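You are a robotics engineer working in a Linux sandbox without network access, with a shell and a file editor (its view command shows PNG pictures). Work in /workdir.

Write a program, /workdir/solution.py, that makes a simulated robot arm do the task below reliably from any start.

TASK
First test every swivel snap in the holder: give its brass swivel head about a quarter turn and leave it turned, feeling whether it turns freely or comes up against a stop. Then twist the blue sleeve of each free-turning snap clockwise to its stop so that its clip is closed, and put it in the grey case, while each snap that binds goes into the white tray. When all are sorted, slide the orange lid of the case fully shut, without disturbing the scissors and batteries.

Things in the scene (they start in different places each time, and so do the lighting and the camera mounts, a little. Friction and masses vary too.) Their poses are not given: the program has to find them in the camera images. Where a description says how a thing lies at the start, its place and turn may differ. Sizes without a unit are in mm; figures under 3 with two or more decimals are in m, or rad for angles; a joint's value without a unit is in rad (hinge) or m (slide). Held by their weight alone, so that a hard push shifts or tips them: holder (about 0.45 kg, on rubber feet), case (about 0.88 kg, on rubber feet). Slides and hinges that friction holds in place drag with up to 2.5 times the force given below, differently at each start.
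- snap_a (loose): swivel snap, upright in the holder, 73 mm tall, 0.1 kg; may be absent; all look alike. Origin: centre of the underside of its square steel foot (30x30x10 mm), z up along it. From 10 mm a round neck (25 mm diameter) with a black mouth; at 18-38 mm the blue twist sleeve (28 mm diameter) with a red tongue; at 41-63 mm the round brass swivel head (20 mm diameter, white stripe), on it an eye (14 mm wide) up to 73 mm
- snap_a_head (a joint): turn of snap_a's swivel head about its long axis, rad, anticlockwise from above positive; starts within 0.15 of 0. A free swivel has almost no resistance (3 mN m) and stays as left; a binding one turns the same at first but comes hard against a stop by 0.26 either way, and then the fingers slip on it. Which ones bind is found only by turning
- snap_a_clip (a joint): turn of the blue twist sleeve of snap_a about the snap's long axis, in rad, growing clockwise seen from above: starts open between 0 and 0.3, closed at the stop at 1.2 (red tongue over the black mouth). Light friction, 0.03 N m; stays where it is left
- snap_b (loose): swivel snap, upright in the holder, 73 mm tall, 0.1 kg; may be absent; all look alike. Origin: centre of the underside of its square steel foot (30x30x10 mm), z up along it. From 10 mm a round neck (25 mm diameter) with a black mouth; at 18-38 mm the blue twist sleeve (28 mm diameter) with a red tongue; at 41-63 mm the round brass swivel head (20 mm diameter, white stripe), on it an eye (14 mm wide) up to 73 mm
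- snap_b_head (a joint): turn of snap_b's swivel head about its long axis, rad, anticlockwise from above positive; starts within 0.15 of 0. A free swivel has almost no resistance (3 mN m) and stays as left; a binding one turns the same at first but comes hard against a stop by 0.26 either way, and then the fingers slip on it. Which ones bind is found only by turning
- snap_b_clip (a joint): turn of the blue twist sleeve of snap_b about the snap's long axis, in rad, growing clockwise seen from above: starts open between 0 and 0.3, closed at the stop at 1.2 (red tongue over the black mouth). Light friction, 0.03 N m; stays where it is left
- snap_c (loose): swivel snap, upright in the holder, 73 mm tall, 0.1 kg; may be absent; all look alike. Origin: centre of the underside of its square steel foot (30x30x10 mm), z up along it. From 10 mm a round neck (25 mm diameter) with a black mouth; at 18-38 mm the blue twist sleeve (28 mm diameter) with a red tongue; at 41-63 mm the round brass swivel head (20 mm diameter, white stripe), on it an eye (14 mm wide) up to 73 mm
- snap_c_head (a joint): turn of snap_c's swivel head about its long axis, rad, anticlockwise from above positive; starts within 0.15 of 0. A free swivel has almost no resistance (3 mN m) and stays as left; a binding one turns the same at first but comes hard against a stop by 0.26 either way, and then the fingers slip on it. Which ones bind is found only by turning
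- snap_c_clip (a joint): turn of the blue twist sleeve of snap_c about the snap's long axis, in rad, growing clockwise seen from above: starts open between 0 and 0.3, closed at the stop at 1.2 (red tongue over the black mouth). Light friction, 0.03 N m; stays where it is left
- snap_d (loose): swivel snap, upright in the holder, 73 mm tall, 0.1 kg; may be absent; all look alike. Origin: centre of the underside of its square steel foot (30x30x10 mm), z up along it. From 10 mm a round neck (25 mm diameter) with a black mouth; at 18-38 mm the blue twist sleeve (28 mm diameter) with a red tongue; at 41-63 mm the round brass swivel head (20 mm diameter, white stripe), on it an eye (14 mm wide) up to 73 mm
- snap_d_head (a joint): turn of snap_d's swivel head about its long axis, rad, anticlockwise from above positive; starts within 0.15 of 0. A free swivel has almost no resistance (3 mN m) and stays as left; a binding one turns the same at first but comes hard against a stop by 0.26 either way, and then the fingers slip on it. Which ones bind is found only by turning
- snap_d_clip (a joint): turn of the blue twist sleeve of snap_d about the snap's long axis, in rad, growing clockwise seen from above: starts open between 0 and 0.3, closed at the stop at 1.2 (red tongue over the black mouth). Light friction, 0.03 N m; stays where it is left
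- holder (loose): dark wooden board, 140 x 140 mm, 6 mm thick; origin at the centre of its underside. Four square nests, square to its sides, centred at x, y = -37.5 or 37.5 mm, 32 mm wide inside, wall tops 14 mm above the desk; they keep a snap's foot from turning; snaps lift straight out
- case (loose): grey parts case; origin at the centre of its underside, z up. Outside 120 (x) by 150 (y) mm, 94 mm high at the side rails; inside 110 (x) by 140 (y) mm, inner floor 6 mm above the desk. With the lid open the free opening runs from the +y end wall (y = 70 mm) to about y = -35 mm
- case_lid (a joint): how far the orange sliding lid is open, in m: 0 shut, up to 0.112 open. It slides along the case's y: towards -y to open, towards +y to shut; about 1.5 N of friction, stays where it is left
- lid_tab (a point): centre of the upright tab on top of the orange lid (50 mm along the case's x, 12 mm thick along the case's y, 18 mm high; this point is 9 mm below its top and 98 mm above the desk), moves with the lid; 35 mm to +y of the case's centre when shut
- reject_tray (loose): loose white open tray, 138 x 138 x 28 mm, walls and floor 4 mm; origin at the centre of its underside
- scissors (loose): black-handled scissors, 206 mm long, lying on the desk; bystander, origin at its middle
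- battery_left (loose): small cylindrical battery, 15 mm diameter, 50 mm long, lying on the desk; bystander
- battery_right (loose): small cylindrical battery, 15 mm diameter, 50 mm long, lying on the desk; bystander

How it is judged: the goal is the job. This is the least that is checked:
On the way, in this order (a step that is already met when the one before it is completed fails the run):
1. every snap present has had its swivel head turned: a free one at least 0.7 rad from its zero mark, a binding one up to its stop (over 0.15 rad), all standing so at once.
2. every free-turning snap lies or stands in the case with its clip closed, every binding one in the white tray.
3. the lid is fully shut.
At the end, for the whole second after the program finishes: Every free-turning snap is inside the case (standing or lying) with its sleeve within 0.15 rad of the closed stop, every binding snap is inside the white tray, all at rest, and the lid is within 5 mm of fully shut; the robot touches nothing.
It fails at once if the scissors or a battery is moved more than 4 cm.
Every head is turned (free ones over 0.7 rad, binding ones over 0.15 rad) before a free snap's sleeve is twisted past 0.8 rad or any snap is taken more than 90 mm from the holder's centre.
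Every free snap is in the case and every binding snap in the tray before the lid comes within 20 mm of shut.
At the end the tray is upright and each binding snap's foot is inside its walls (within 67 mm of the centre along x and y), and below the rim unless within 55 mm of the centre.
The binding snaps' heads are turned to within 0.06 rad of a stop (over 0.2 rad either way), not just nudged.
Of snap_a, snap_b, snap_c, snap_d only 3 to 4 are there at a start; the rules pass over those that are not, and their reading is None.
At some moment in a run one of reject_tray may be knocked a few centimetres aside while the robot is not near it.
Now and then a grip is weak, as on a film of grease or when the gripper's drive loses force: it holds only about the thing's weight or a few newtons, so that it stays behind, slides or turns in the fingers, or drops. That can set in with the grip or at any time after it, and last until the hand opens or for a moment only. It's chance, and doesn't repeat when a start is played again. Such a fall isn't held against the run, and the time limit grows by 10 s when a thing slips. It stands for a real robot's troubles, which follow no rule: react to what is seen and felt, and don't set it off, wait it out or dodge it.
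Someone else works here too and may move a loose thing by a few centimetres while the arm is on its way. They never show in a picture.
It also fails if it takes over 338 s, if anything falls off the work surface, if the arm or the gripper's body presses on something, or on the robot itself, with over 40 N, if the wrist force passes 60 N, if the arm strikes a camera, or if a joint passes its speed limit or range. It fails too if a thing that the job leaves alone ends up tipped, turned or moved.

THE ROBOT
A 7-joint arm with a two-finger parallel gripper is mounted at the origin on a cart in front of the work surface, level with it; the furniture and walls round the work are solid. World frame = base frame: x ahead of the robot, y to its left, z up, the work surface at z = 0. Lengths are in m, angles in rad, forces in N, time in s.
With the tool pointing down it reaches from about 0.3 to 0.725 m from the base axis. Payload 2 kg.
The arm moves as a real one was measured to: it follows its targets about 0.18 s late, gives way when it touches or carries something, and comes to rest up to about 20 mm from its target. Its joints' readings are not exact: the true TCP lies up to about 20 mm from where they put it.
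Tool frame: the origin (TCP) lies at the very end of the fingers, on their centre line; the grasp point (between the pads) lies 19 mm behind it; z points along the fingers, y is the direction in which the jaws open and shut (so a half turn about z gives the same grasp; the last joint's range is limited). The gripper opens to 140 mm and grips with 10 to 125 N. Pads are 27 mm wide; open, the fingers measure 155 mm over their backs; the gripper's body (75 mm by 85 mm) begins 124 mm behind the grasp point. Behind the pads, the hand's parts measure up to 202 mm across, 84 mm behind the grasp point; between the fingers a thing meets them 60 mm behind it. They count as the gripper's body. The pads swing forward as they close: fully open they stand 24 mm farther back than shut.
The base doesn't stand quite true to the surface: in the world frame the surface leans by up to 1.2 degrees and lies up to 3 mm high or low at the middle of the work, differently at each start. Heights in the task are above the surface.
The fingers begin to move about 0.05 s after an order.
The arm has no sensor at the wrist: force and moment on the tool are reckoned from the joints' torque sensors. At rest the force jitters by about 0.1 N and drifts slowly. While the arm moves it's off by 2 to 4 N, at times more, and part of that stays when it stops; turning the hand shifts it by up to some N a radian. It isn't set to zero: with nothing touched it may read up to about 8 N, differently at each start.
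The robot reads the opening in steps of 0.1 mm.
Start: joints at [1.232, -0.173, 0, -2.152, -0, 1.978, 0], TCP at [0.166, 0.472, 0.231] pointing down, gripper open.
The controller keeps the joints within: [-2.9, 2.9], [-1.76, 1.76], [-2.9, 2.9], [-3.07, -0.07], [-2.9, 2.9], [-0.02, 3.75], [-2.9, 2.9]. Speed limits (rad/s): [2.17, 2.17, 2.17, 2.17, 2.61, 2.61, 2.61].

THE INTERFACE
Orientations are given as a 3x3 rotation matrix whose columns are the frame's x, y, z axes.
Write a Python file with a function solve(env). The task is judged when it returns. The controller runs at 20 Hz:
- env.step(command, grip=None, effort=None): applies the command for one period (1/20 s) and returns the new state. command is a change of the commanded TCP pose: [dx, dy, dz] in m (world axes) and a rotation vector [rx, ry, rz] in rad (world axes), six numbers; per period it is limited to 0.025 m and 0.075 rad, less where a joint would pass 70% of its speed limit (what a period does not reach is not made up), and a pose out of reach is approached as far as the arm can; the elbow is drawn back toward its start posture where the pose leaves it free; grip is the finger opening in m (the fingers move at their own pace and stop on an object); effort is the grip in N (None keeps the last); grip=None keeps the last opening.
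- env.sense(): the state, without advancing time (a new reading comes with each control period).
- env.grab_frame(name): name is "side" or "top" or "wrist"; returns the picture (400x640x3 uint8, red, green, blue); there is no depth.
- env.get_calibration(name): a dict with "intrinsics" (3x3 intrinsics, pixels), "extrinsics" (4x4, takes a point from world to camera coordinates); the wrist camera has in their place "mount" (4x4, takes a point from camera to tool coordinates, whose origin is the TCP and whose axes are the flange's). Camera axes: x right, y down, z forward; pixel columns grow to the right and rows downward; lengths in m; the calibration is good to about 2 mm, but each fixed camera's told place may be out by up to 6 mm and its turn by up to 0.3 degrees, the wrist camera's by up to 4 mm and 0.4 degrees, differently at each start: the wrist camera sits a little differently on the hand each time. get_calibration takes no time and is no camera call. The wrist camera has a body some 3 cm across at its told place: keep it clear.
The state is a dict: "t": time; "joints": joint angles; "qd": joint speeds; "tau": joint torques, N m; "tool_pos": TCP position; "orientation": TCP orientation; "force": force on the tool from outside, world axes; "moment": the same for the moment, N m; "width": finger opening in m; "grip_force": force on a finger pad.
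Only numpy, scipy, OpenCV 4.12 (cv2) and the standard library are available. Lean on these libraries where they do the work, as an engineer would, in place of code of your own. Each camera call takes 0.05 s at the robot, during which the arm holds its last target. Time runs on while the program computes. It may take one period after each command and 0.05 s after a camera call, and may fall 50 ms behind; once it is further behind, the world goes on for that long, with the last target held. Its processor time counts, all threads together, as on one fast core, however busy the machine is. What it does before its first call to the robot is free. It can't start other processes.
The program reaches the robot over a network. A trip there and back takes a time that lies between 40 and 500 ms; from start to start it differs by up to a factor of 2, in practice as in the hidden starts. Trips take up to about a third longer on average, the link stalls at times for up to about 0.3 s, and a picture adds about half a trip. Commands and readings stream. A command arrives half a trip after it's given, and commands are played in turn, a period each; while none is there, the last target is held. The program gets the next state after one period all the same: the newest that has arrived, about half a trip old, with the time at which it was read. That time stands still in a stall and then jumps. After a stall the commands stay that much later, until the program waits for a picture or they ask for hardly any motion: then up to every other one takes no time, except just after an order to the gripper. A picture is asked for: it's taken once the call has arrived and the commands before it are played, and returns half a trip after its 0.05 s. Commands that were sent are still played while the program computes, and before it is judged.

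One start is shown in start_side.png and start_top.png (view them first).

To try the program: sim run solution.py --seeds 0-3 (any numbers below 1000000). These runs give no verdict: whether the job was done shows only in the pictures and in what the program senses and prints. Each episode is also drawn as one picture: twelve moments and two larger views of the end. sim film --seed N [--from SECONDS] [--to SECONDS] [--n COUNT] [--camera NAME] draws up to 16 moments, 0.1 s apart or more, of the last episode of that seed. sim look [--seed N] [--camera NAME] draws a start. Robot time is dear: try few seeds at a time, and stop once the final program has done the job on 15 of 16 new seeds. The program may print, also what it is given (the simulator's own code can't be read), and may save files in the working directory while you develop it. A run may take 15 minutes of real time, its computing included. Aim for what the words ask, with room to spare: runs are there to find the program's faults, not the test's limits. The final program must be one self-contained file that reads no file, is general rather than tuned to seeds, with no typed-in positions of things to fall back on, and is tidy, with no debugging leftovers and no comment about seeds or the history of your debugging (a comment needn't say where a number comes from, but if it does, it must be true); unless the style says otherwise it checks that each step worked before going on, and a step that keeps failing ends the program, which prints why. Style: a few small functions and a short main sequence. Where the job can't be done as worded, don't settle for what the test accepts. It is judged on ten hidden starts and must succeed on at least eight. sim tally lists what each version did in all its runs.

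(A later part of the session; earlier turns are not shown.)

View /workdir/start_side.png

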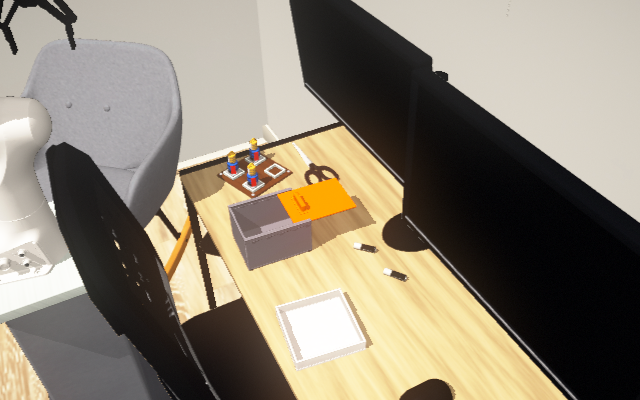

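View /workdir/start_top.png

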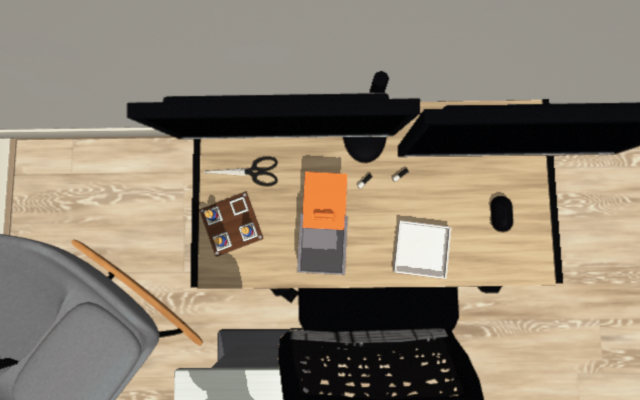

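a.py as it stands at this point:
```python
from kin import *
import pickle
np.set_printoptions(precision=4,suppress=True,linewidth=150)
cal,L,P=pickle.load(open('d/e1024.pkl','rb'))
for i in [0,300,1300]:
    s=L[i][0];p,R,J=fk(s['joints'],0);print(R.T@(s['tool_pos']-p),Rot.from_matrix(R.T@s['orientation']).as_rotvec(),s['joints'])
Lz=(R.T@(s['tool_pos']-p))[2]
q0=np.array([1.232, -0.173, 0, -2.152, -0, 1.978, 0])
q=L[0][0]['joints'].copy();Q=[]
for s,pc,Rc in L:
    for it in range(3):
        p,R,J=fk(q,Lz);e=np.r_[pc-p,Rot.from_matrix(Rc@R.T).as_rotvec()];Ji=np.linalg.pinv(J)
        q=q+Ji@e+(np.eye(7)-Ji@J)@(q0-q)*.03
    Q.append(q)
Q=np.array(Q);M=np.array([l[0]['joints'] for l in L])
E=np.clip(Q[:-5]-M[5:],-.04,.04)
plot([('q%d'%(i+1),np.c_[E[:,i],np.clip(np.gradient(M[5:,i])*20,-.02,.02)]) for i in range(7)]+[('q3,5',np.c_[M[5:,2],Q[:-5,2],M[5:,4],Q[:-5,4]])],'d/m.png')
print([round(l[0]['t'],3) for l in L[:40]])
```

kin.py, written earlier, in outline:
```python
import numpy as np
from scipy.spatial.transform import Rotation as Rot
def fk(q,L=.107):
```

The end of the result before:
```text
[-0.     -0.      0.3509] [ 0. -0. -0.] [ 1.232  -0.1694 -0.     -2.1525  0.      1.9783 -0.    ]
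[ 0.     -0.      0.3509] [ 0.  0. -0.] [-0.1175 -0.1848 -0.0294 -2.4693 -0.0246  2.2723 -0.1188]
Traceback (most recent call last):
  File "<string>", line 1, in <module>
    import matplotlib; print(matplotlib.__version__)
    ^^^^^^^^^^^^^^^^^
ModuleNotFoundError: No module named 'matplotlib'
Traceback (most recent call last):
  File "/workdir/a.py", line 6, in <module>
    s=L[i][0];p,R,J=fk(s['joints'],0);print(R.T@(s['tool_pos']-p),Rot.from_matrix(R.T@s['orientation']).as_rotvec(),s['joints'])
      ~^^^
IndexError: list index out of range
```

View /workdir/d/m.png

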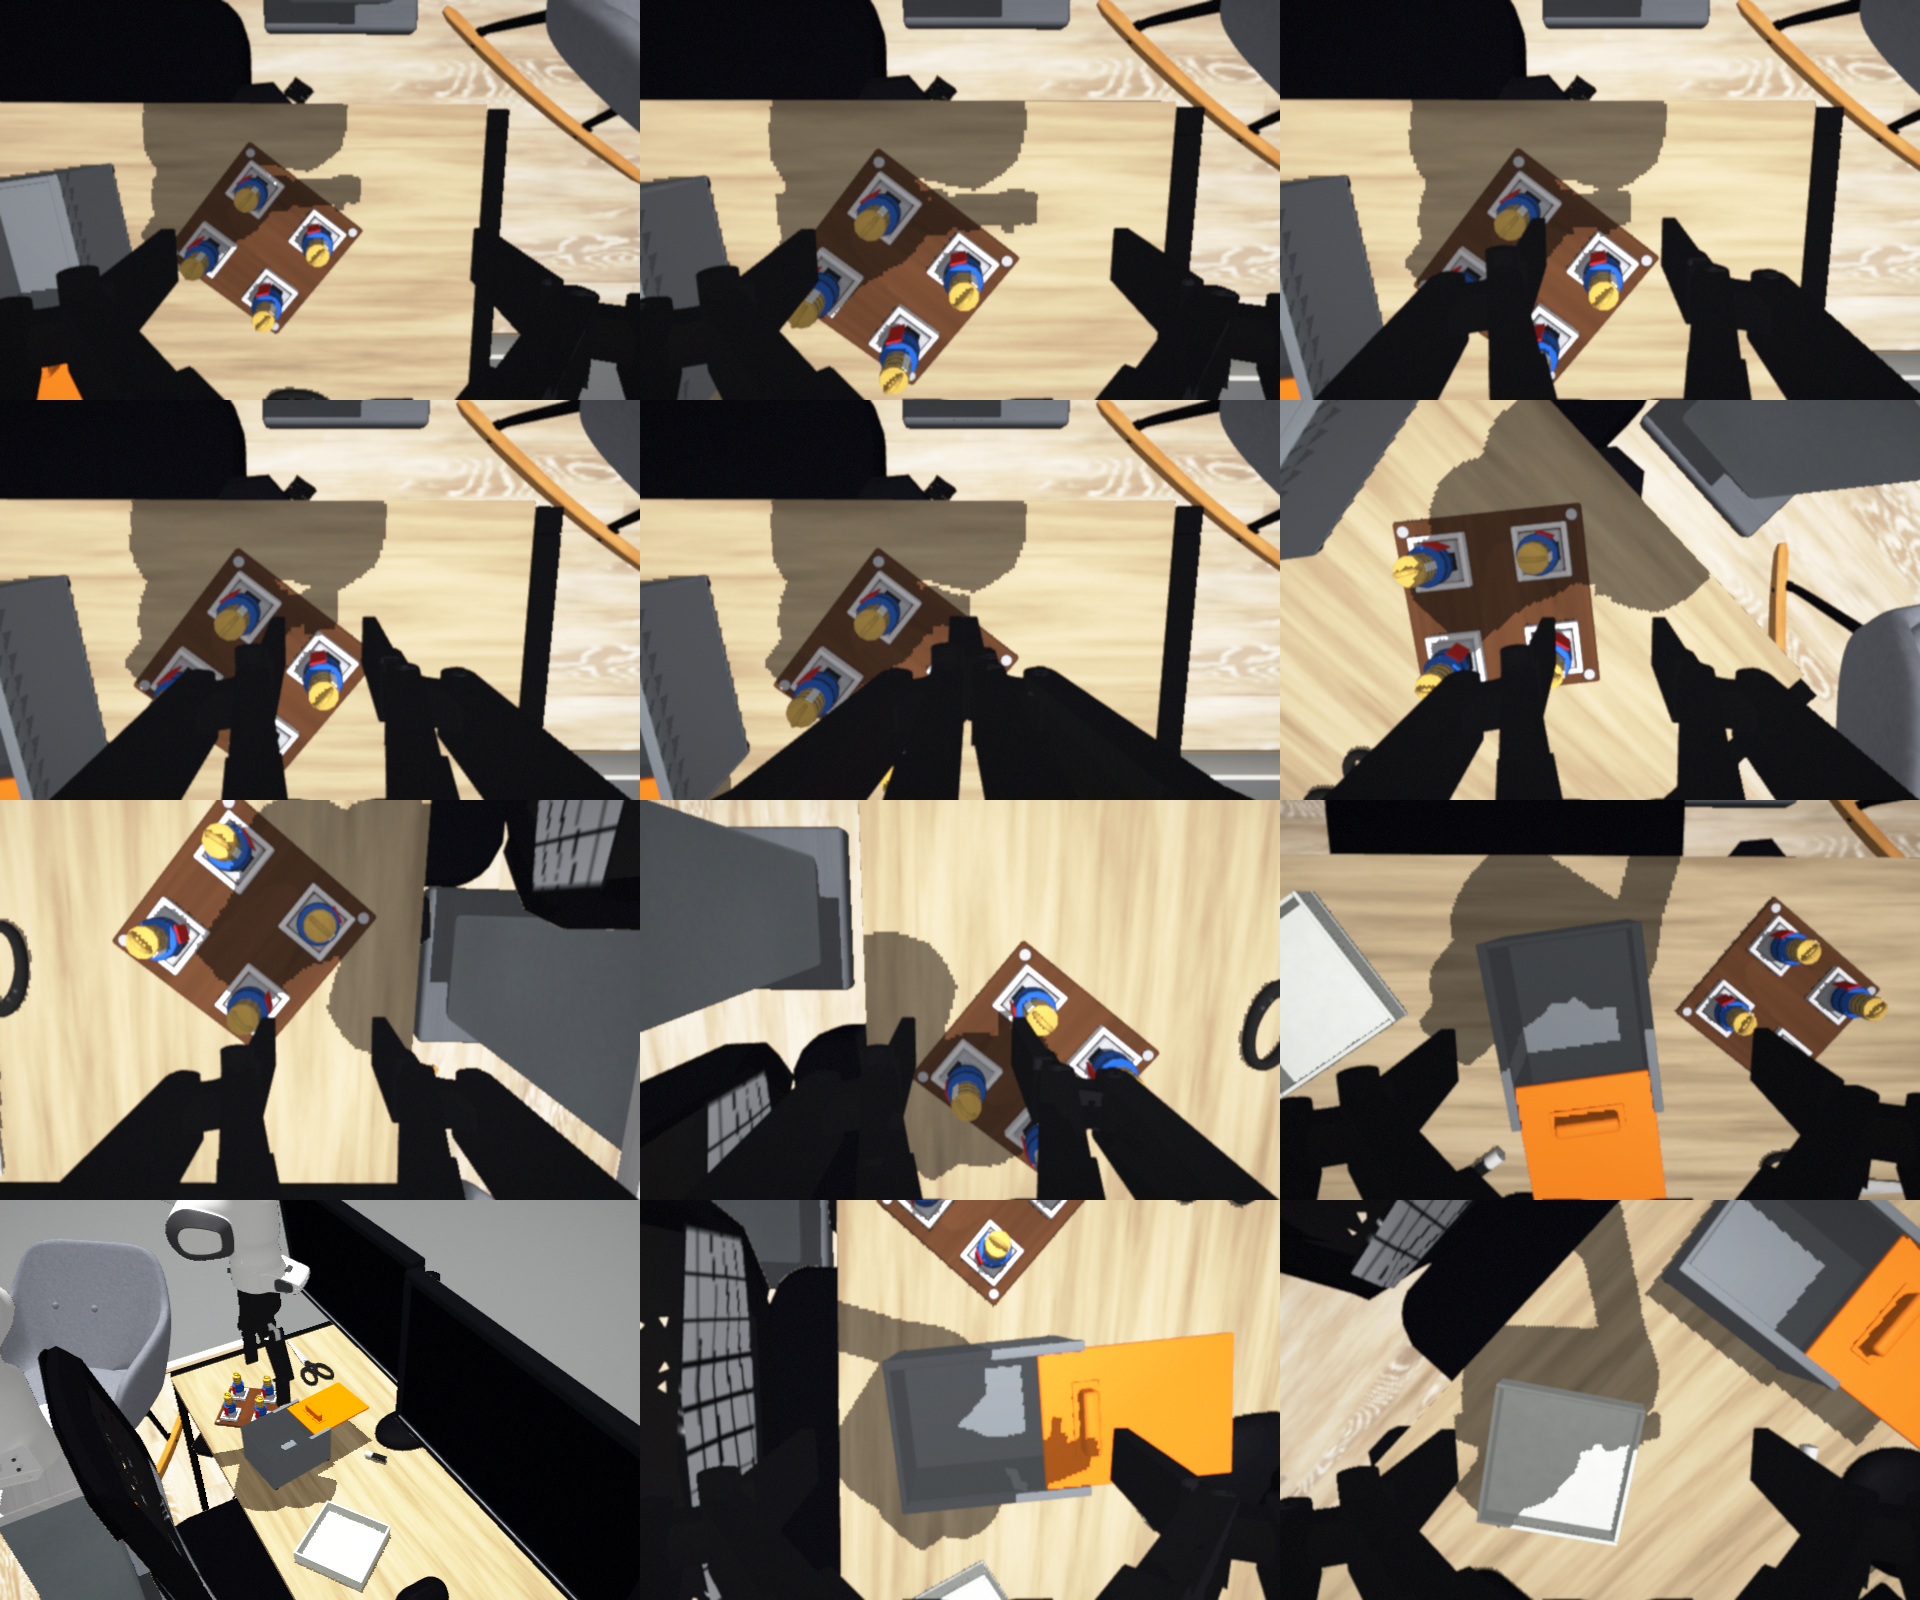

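```bash
cd /workdir; sed -i 's/0,300,1300/0,300,1000/' a.py; python3 a.py
```

View /workdir/d/m.png

```text
[-0.     -0.      0.3509] [ 0. -0. -0.] [ 1.232  -0.1694 -0.     -2.1525  0.      1.9783 -0.    ]
[ 0.     -0.      0.3509] [ 0.  0. -0.] [-0.1175 -0.1848 -0.0294 -2.4693 -0.0246  2.2723 -0.1188]
[ 0.     -0.      0.3509] [ 0.  0. -0.] [-0.1277 -0.1754 -0.0186 -2.4568 -0.0016  2.2766 -0.1279]
[0.242, 0.575, 0.625, 0.667, 0.725, 0.775, 0.817, 0.875, 0.925, 0.958, 1.017, 1.075, 1.117, 1.175, 1.225, 1.258, 1.325, 1.358, 1.425, 1.475, 1.525, 1.567, 1.617, 1.667, 1.725, 1.775, 1.825, 1.875, 1.925, 1.967, 2.025, 2.075, 2.125, 2.158, 2.225, 2.275, 2.317, 2.367, 2.425, 2.475]
```

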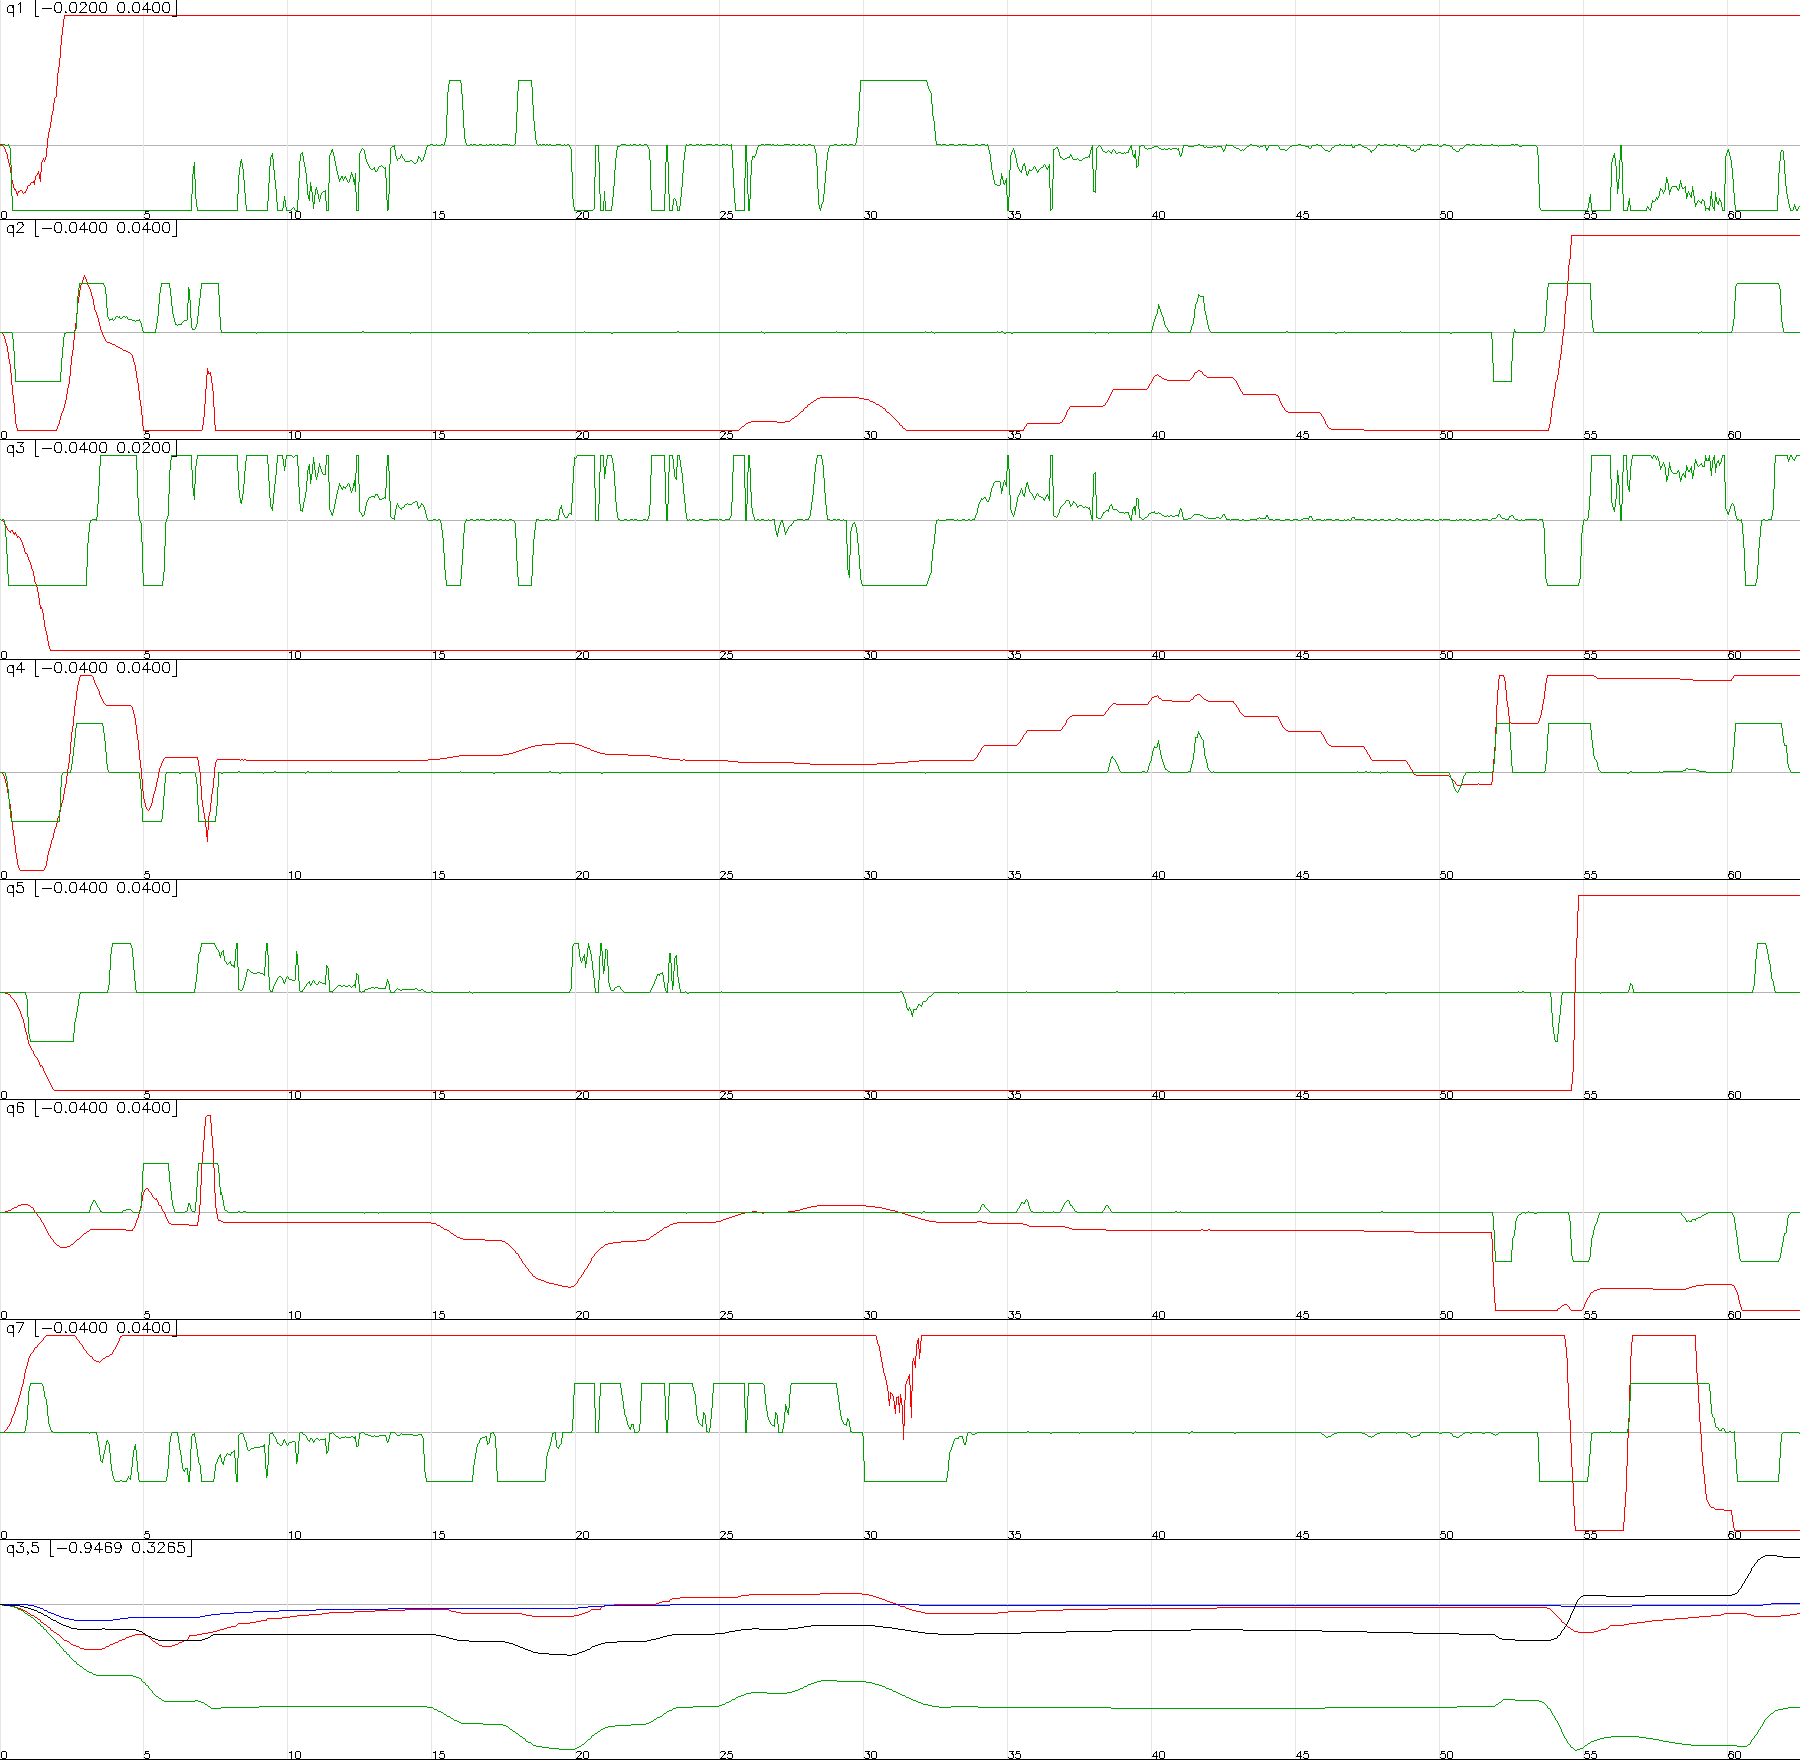

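```bash
cd /workdir; cat > a.py <<'E'
from kin import *
import pickle
np.set_printoptions(precision=4,suppress=True,linewidth=150)
cal,L,P=pickle.load(open('d/e1024.pkl','rb'))
Lz=.3509
M=np.array([l[0]['joints'] for l in L])
# commanded joints: same elbow as measured
E=[]
for k,(s,pc,Rc) in enumerate(L[:-4]):
    m=L[k+4][0]['joints'];q=m.copy()
    for it in range(2):
        p,R,J=fk(q,Lz);e=np.r_[pc-p,Rot.from_matrix(Rc@R.T).as_rotvec()];J[:,2]=0
        q=q+np.linalg.pinv(J)@e
    E.append(q-m)
E=np.clip(E,-.03,.03)
plot([('q%d'%(i+1),np.c_[E[:,i],np.clip(np.gradient(M[4:,i])*20,-.01,.01)]) for i in range(7)]+[('q3,5',np.c_[M[4:,2],M[4:,4]])],'d/m.png')
E
python3 a.py
```

View /workdir/d/m.png

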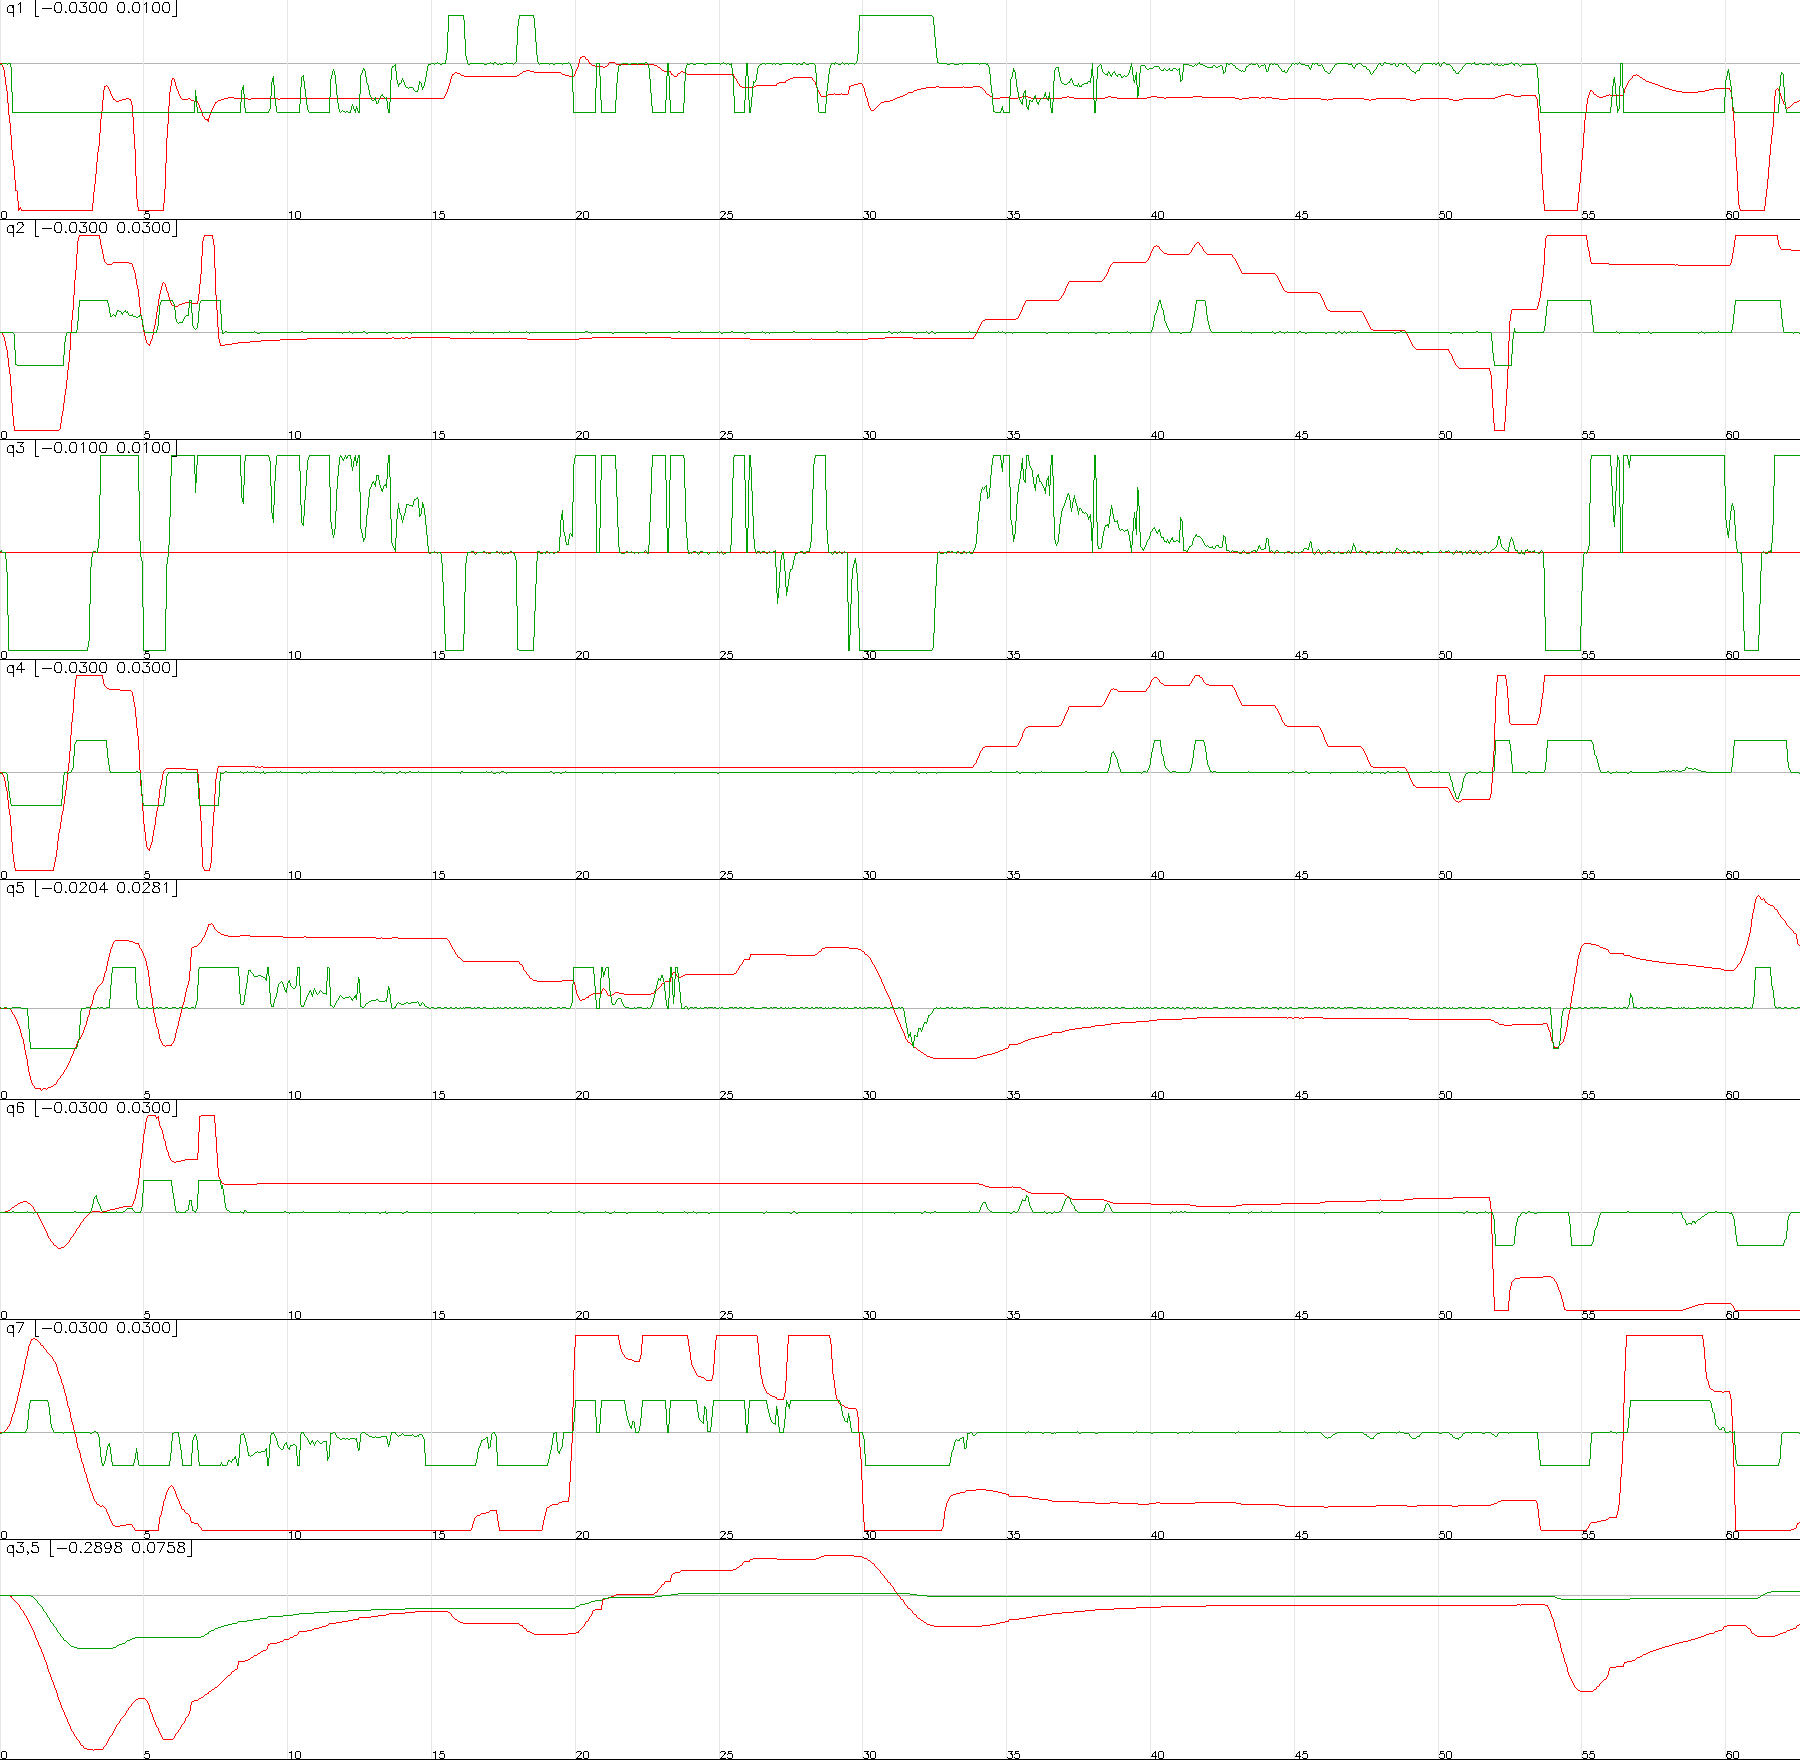

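```bash
cd /workdir; cat > p2.py <<'E'
import numpy as np, cv2, pickle, time, os
from scipy.spatial.transform import Rotation as Rot
def down(y): return Rot.from_euler('z',y).as_matrix()@np.diag([1.,-1,-1])
def solve(env):
    np.set_printoptions(precision=1,suppress=True,linewidth=150)
    s=env.sense(); L=[];P=[]
    c={'p':s['tool_pos'].copy(),'R':s['orientation'].copy()}
    cal={n:env.get_calibration(n) for n in ['side','top','wrist']}
    def step(d,**k):
        s=env.step(d,**k); L.append((dict(s),c['p'].copy(),c['R'].copy())); return s
    def wait(n,**k):
        for i in range(n): s=step(np.zeros(6),**k)
        return s
    def go(p,y,v=.25):
        dp=np.array(p)-c['p']; dr=Rot.from_matrix(down(y)@c['R'].T).as_rotvec()
        n=int(max(np.linalg.norm(dp)/v,np.linalg.norm(dr)/.9,.3)*20*1.5)
        u=np.diff((1-np.cos(np.linspace(0,np.pi,n+1)))/2)
        for a in u:
            c['p']=c['p']+a*dp;c['R']=Rot.from_rotvec(a*dr).as_matrix()@c['R']
            step(np.r_[a*dp,a*dr])
        s=wait(7)
    def settle():
        t0=env.sense()['t'];e0=c['p']-env.sense()['tool_pos'];ok=0
        for i in range(100):
            e=c['p']-env.sense()['tool_pos']
            ok=ok+1 if np.abs(e).max()<.001 else 0
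            if ok>=4:break
            d=np.sign(e)*np.maximum(1.5*abs(e),.004)*(abs(e)>.0008)*.05
            step(np.r_[d,0,0,0])
        t=env.sense()['t']-t0;s=wait(6)
        print('%.2f'%t,e0*1e3,(c['p']-s['tool_pos'])*1e3,Rot.from_matrix(s['orientation']@c['R'].T).as_rotvec()*1e3)
    def pic(n='wrist'):
        im=env.grab_frame(n); s=wait(1); P.append((n,im,dict(s)))
    pic('top');pic('side');pic();wait(20,grip=.04);pic()
    go([.45,.1,.23],.3); 
    go([.52,-.07,.15],0);pic()
    rg=np.random.default_rng(0)
    for k in range(4):
        p=np.array([.45,-.07,.15])+np.r_[rg.uniform(-.05,.05,2),0];y=rg.uniform(-1.5,1)
        go(p,y);settle();pic()
        p=p+np.r_[rg.uniform(-.004,.004,2),-.04]
        go(p,y,.1);settle();pic()
        p=p+np.r_[rg.uniform(-.002,.002,2),0]
        go(p,y,.1);settle()
        go(p,y+1.5);settle();pic()
        go(p+[0,0,.04],y+1.5)
    go([.48,-.25,.18],0);pic();go([.54,-.25,.18],0);pic()
    go([.48,-.45,.16],0);pic()
    go([.48,-.5,.06+.06],-.4);pic();pic('side');wait(15,grip=.028);pic('side');pic()
    pickle.dump((cal,L,P),open('/workdir/d/f%d.pkl'%os.getpid(),'wb'))
E
sim run p2.py --seeds 4-5; ls d
```

```text
seed 4: ran (103.56 s)
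  peaks (forces smoothed over 0.04 s; joint_speed as a share of its limit): {'wrist_N': 2.22, 'joint_speed': 0.37}
  printed:
    1.95 [-0.5 -0.8  3.7] [ 1.8 -0.5  0.3] [-9.3 16.9 23.3]
    4.99 [ 9.1 -1.6 -5. ] [-0.3  0.2  1.5] [-12.7  11.   22.6]
    1.75 [1.5 0.  1.7] [-1.9 -0.5 -0.8] [-13.5   5.6  25.2]
    2.40 [-2.1 -1.4 -0.8] [ 1.3 -0.4  1.5] [-9.7 10.2 -7.9]
    3.25 [ 8.6  0.3 -0.5] [-0.2  0.8 -0.1] [-11.5  -8.9 -12.1]
    1.45 [ 2.6  0.9 -2.9] [-0.1 -0.7  1.1] [-8.3 13.4 -9. ]
    1.19 [ 1.  -2.2  1.6] [-1.9  0.9 -0.9] [ -9.1   6.9 -12.1]
    4.34 [-2.8  2.3 -0.1] [ 0.1  1.2 -1.5] [ -7.8  10.4 -12.5]
    2.85 [ 8.3  2.2 -2.7] [-0.9  0.8  0.5] [-0.1  8.5 16. ]
    2.36 [-4.1  0.8 -0.8] [ 0.2 -0.3 -0.9] [ 3.8 14.  13.6]
    0.65 [ 0.2 -1.3 -1.2] [ 1.8  0.  -0.2] [ 4.7 15.6  8. ]
    3.40 [ 1.5 -1.9 -0.1] [ 0.6 -0.7  0.6] [  7.6  16.2 -13.8]
    5.01 [-12.1   7.1   3.2] [ 2.1 -0.9 -0.7] [15.5 -2.5 13.8]
    1.24 [-1.1  0.7 -4.3] [0.9 0.7 0.4] [17.2  9.4 12.2]
    1.25 [2.1 0.8 0.3] [0.4 0.1 0.6] [16.5  4.2 13.3]
    5.00 [ 0.9 -1.1  2.3] [-0.1  0.3  0.8] [-4.6  7.3 -5.5]
seed 5: ran (102.9 s)
  peaks (forces smoothed over 0.04 s; joint_speed as a share of its limit): {'wrist_N': 1.32, 'joint_speed': 0.37}; upsets: ['reject_tray knocked at 21.3 s']
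  printed:
    1.95 [-0.6 -0.8  3.6] [ 1.7 -0.5  0.1] [-9.4 16.5 23.3]
    5.02 [ 8.9 -1.5 -5.8] [-0.4  0.   1.5] [-12.7  10.9  22.9]
    1.81 [ 1.5 -0.2  1.8] [-1.9  0.5 -0.9] [-13.6   5.3  23.3]
    1.90 [-2.  -0.2 -0.8] [ 0.9 -0.2  1.4] [ -9.2   9.7 -13. ]
    1.20 [7.  1.3 0.7] [-1.3 -1.2 -0.4] [-11.5 -11.4 -11. ]
    1.30 [-0.8 -5.2 -3.3] [ 0.5  0.7 -0. ] [ -9.   15.4 -11.3]
    2.11 [2.  0.9 0.3] [-1.2  0.5 -0.5] [ -8.8   8.6 -11.4]
    4.49 [-2.8  2.1 -0.2] [-0.2  0.5 -1.2] [ -7.7  10.5 -12.6]
    2.78 [ 7.8  1.4 -2.3] [-0.9  0.7  0.6] [-0.2  8.  15.7]
    2.42 [-4.   0.7 -1.6] [ 0.1  0.1 -0.9] [ 3.7 13.6 12.3]
    0.59 [-0.  -0.3 -1.2] [ 1.5 -0.6  0. ] [ 4.5 15.6  9. ]
    4.00 [ 1.2 -2.8  0.2] [0.8 0.3 1. ] [  7.6  16.7 -15.3]
    5.00 [-11.8   8.4   3.6] [ 1.4 -0.2 -1. ] [15.5 -3.4 14.2]
    1.28 [-1.3  0.5 -4.8] [0.9 0.5 0.6] [17.3  9.3 12.6]
    1.30 [2.1 0.6 0.5] [ 0.4 -0.1  1. ] [16.5  4.1 13.3]
    5.01 [ 1.  -1.4  2.6] [ 0.2 -0.   0.1] [-4.3  7.8 -4.3]
seed 4 drawn, picture: /workdir/pics/film_5_4.png
seed 5 drawn, picture: /workdir/pics/film_5_5.png
2 run
e1024.pkl
f1169.pkl
f1171.pkl
m.png
s0_864.pkl
s1_862.pkl
w.png
```

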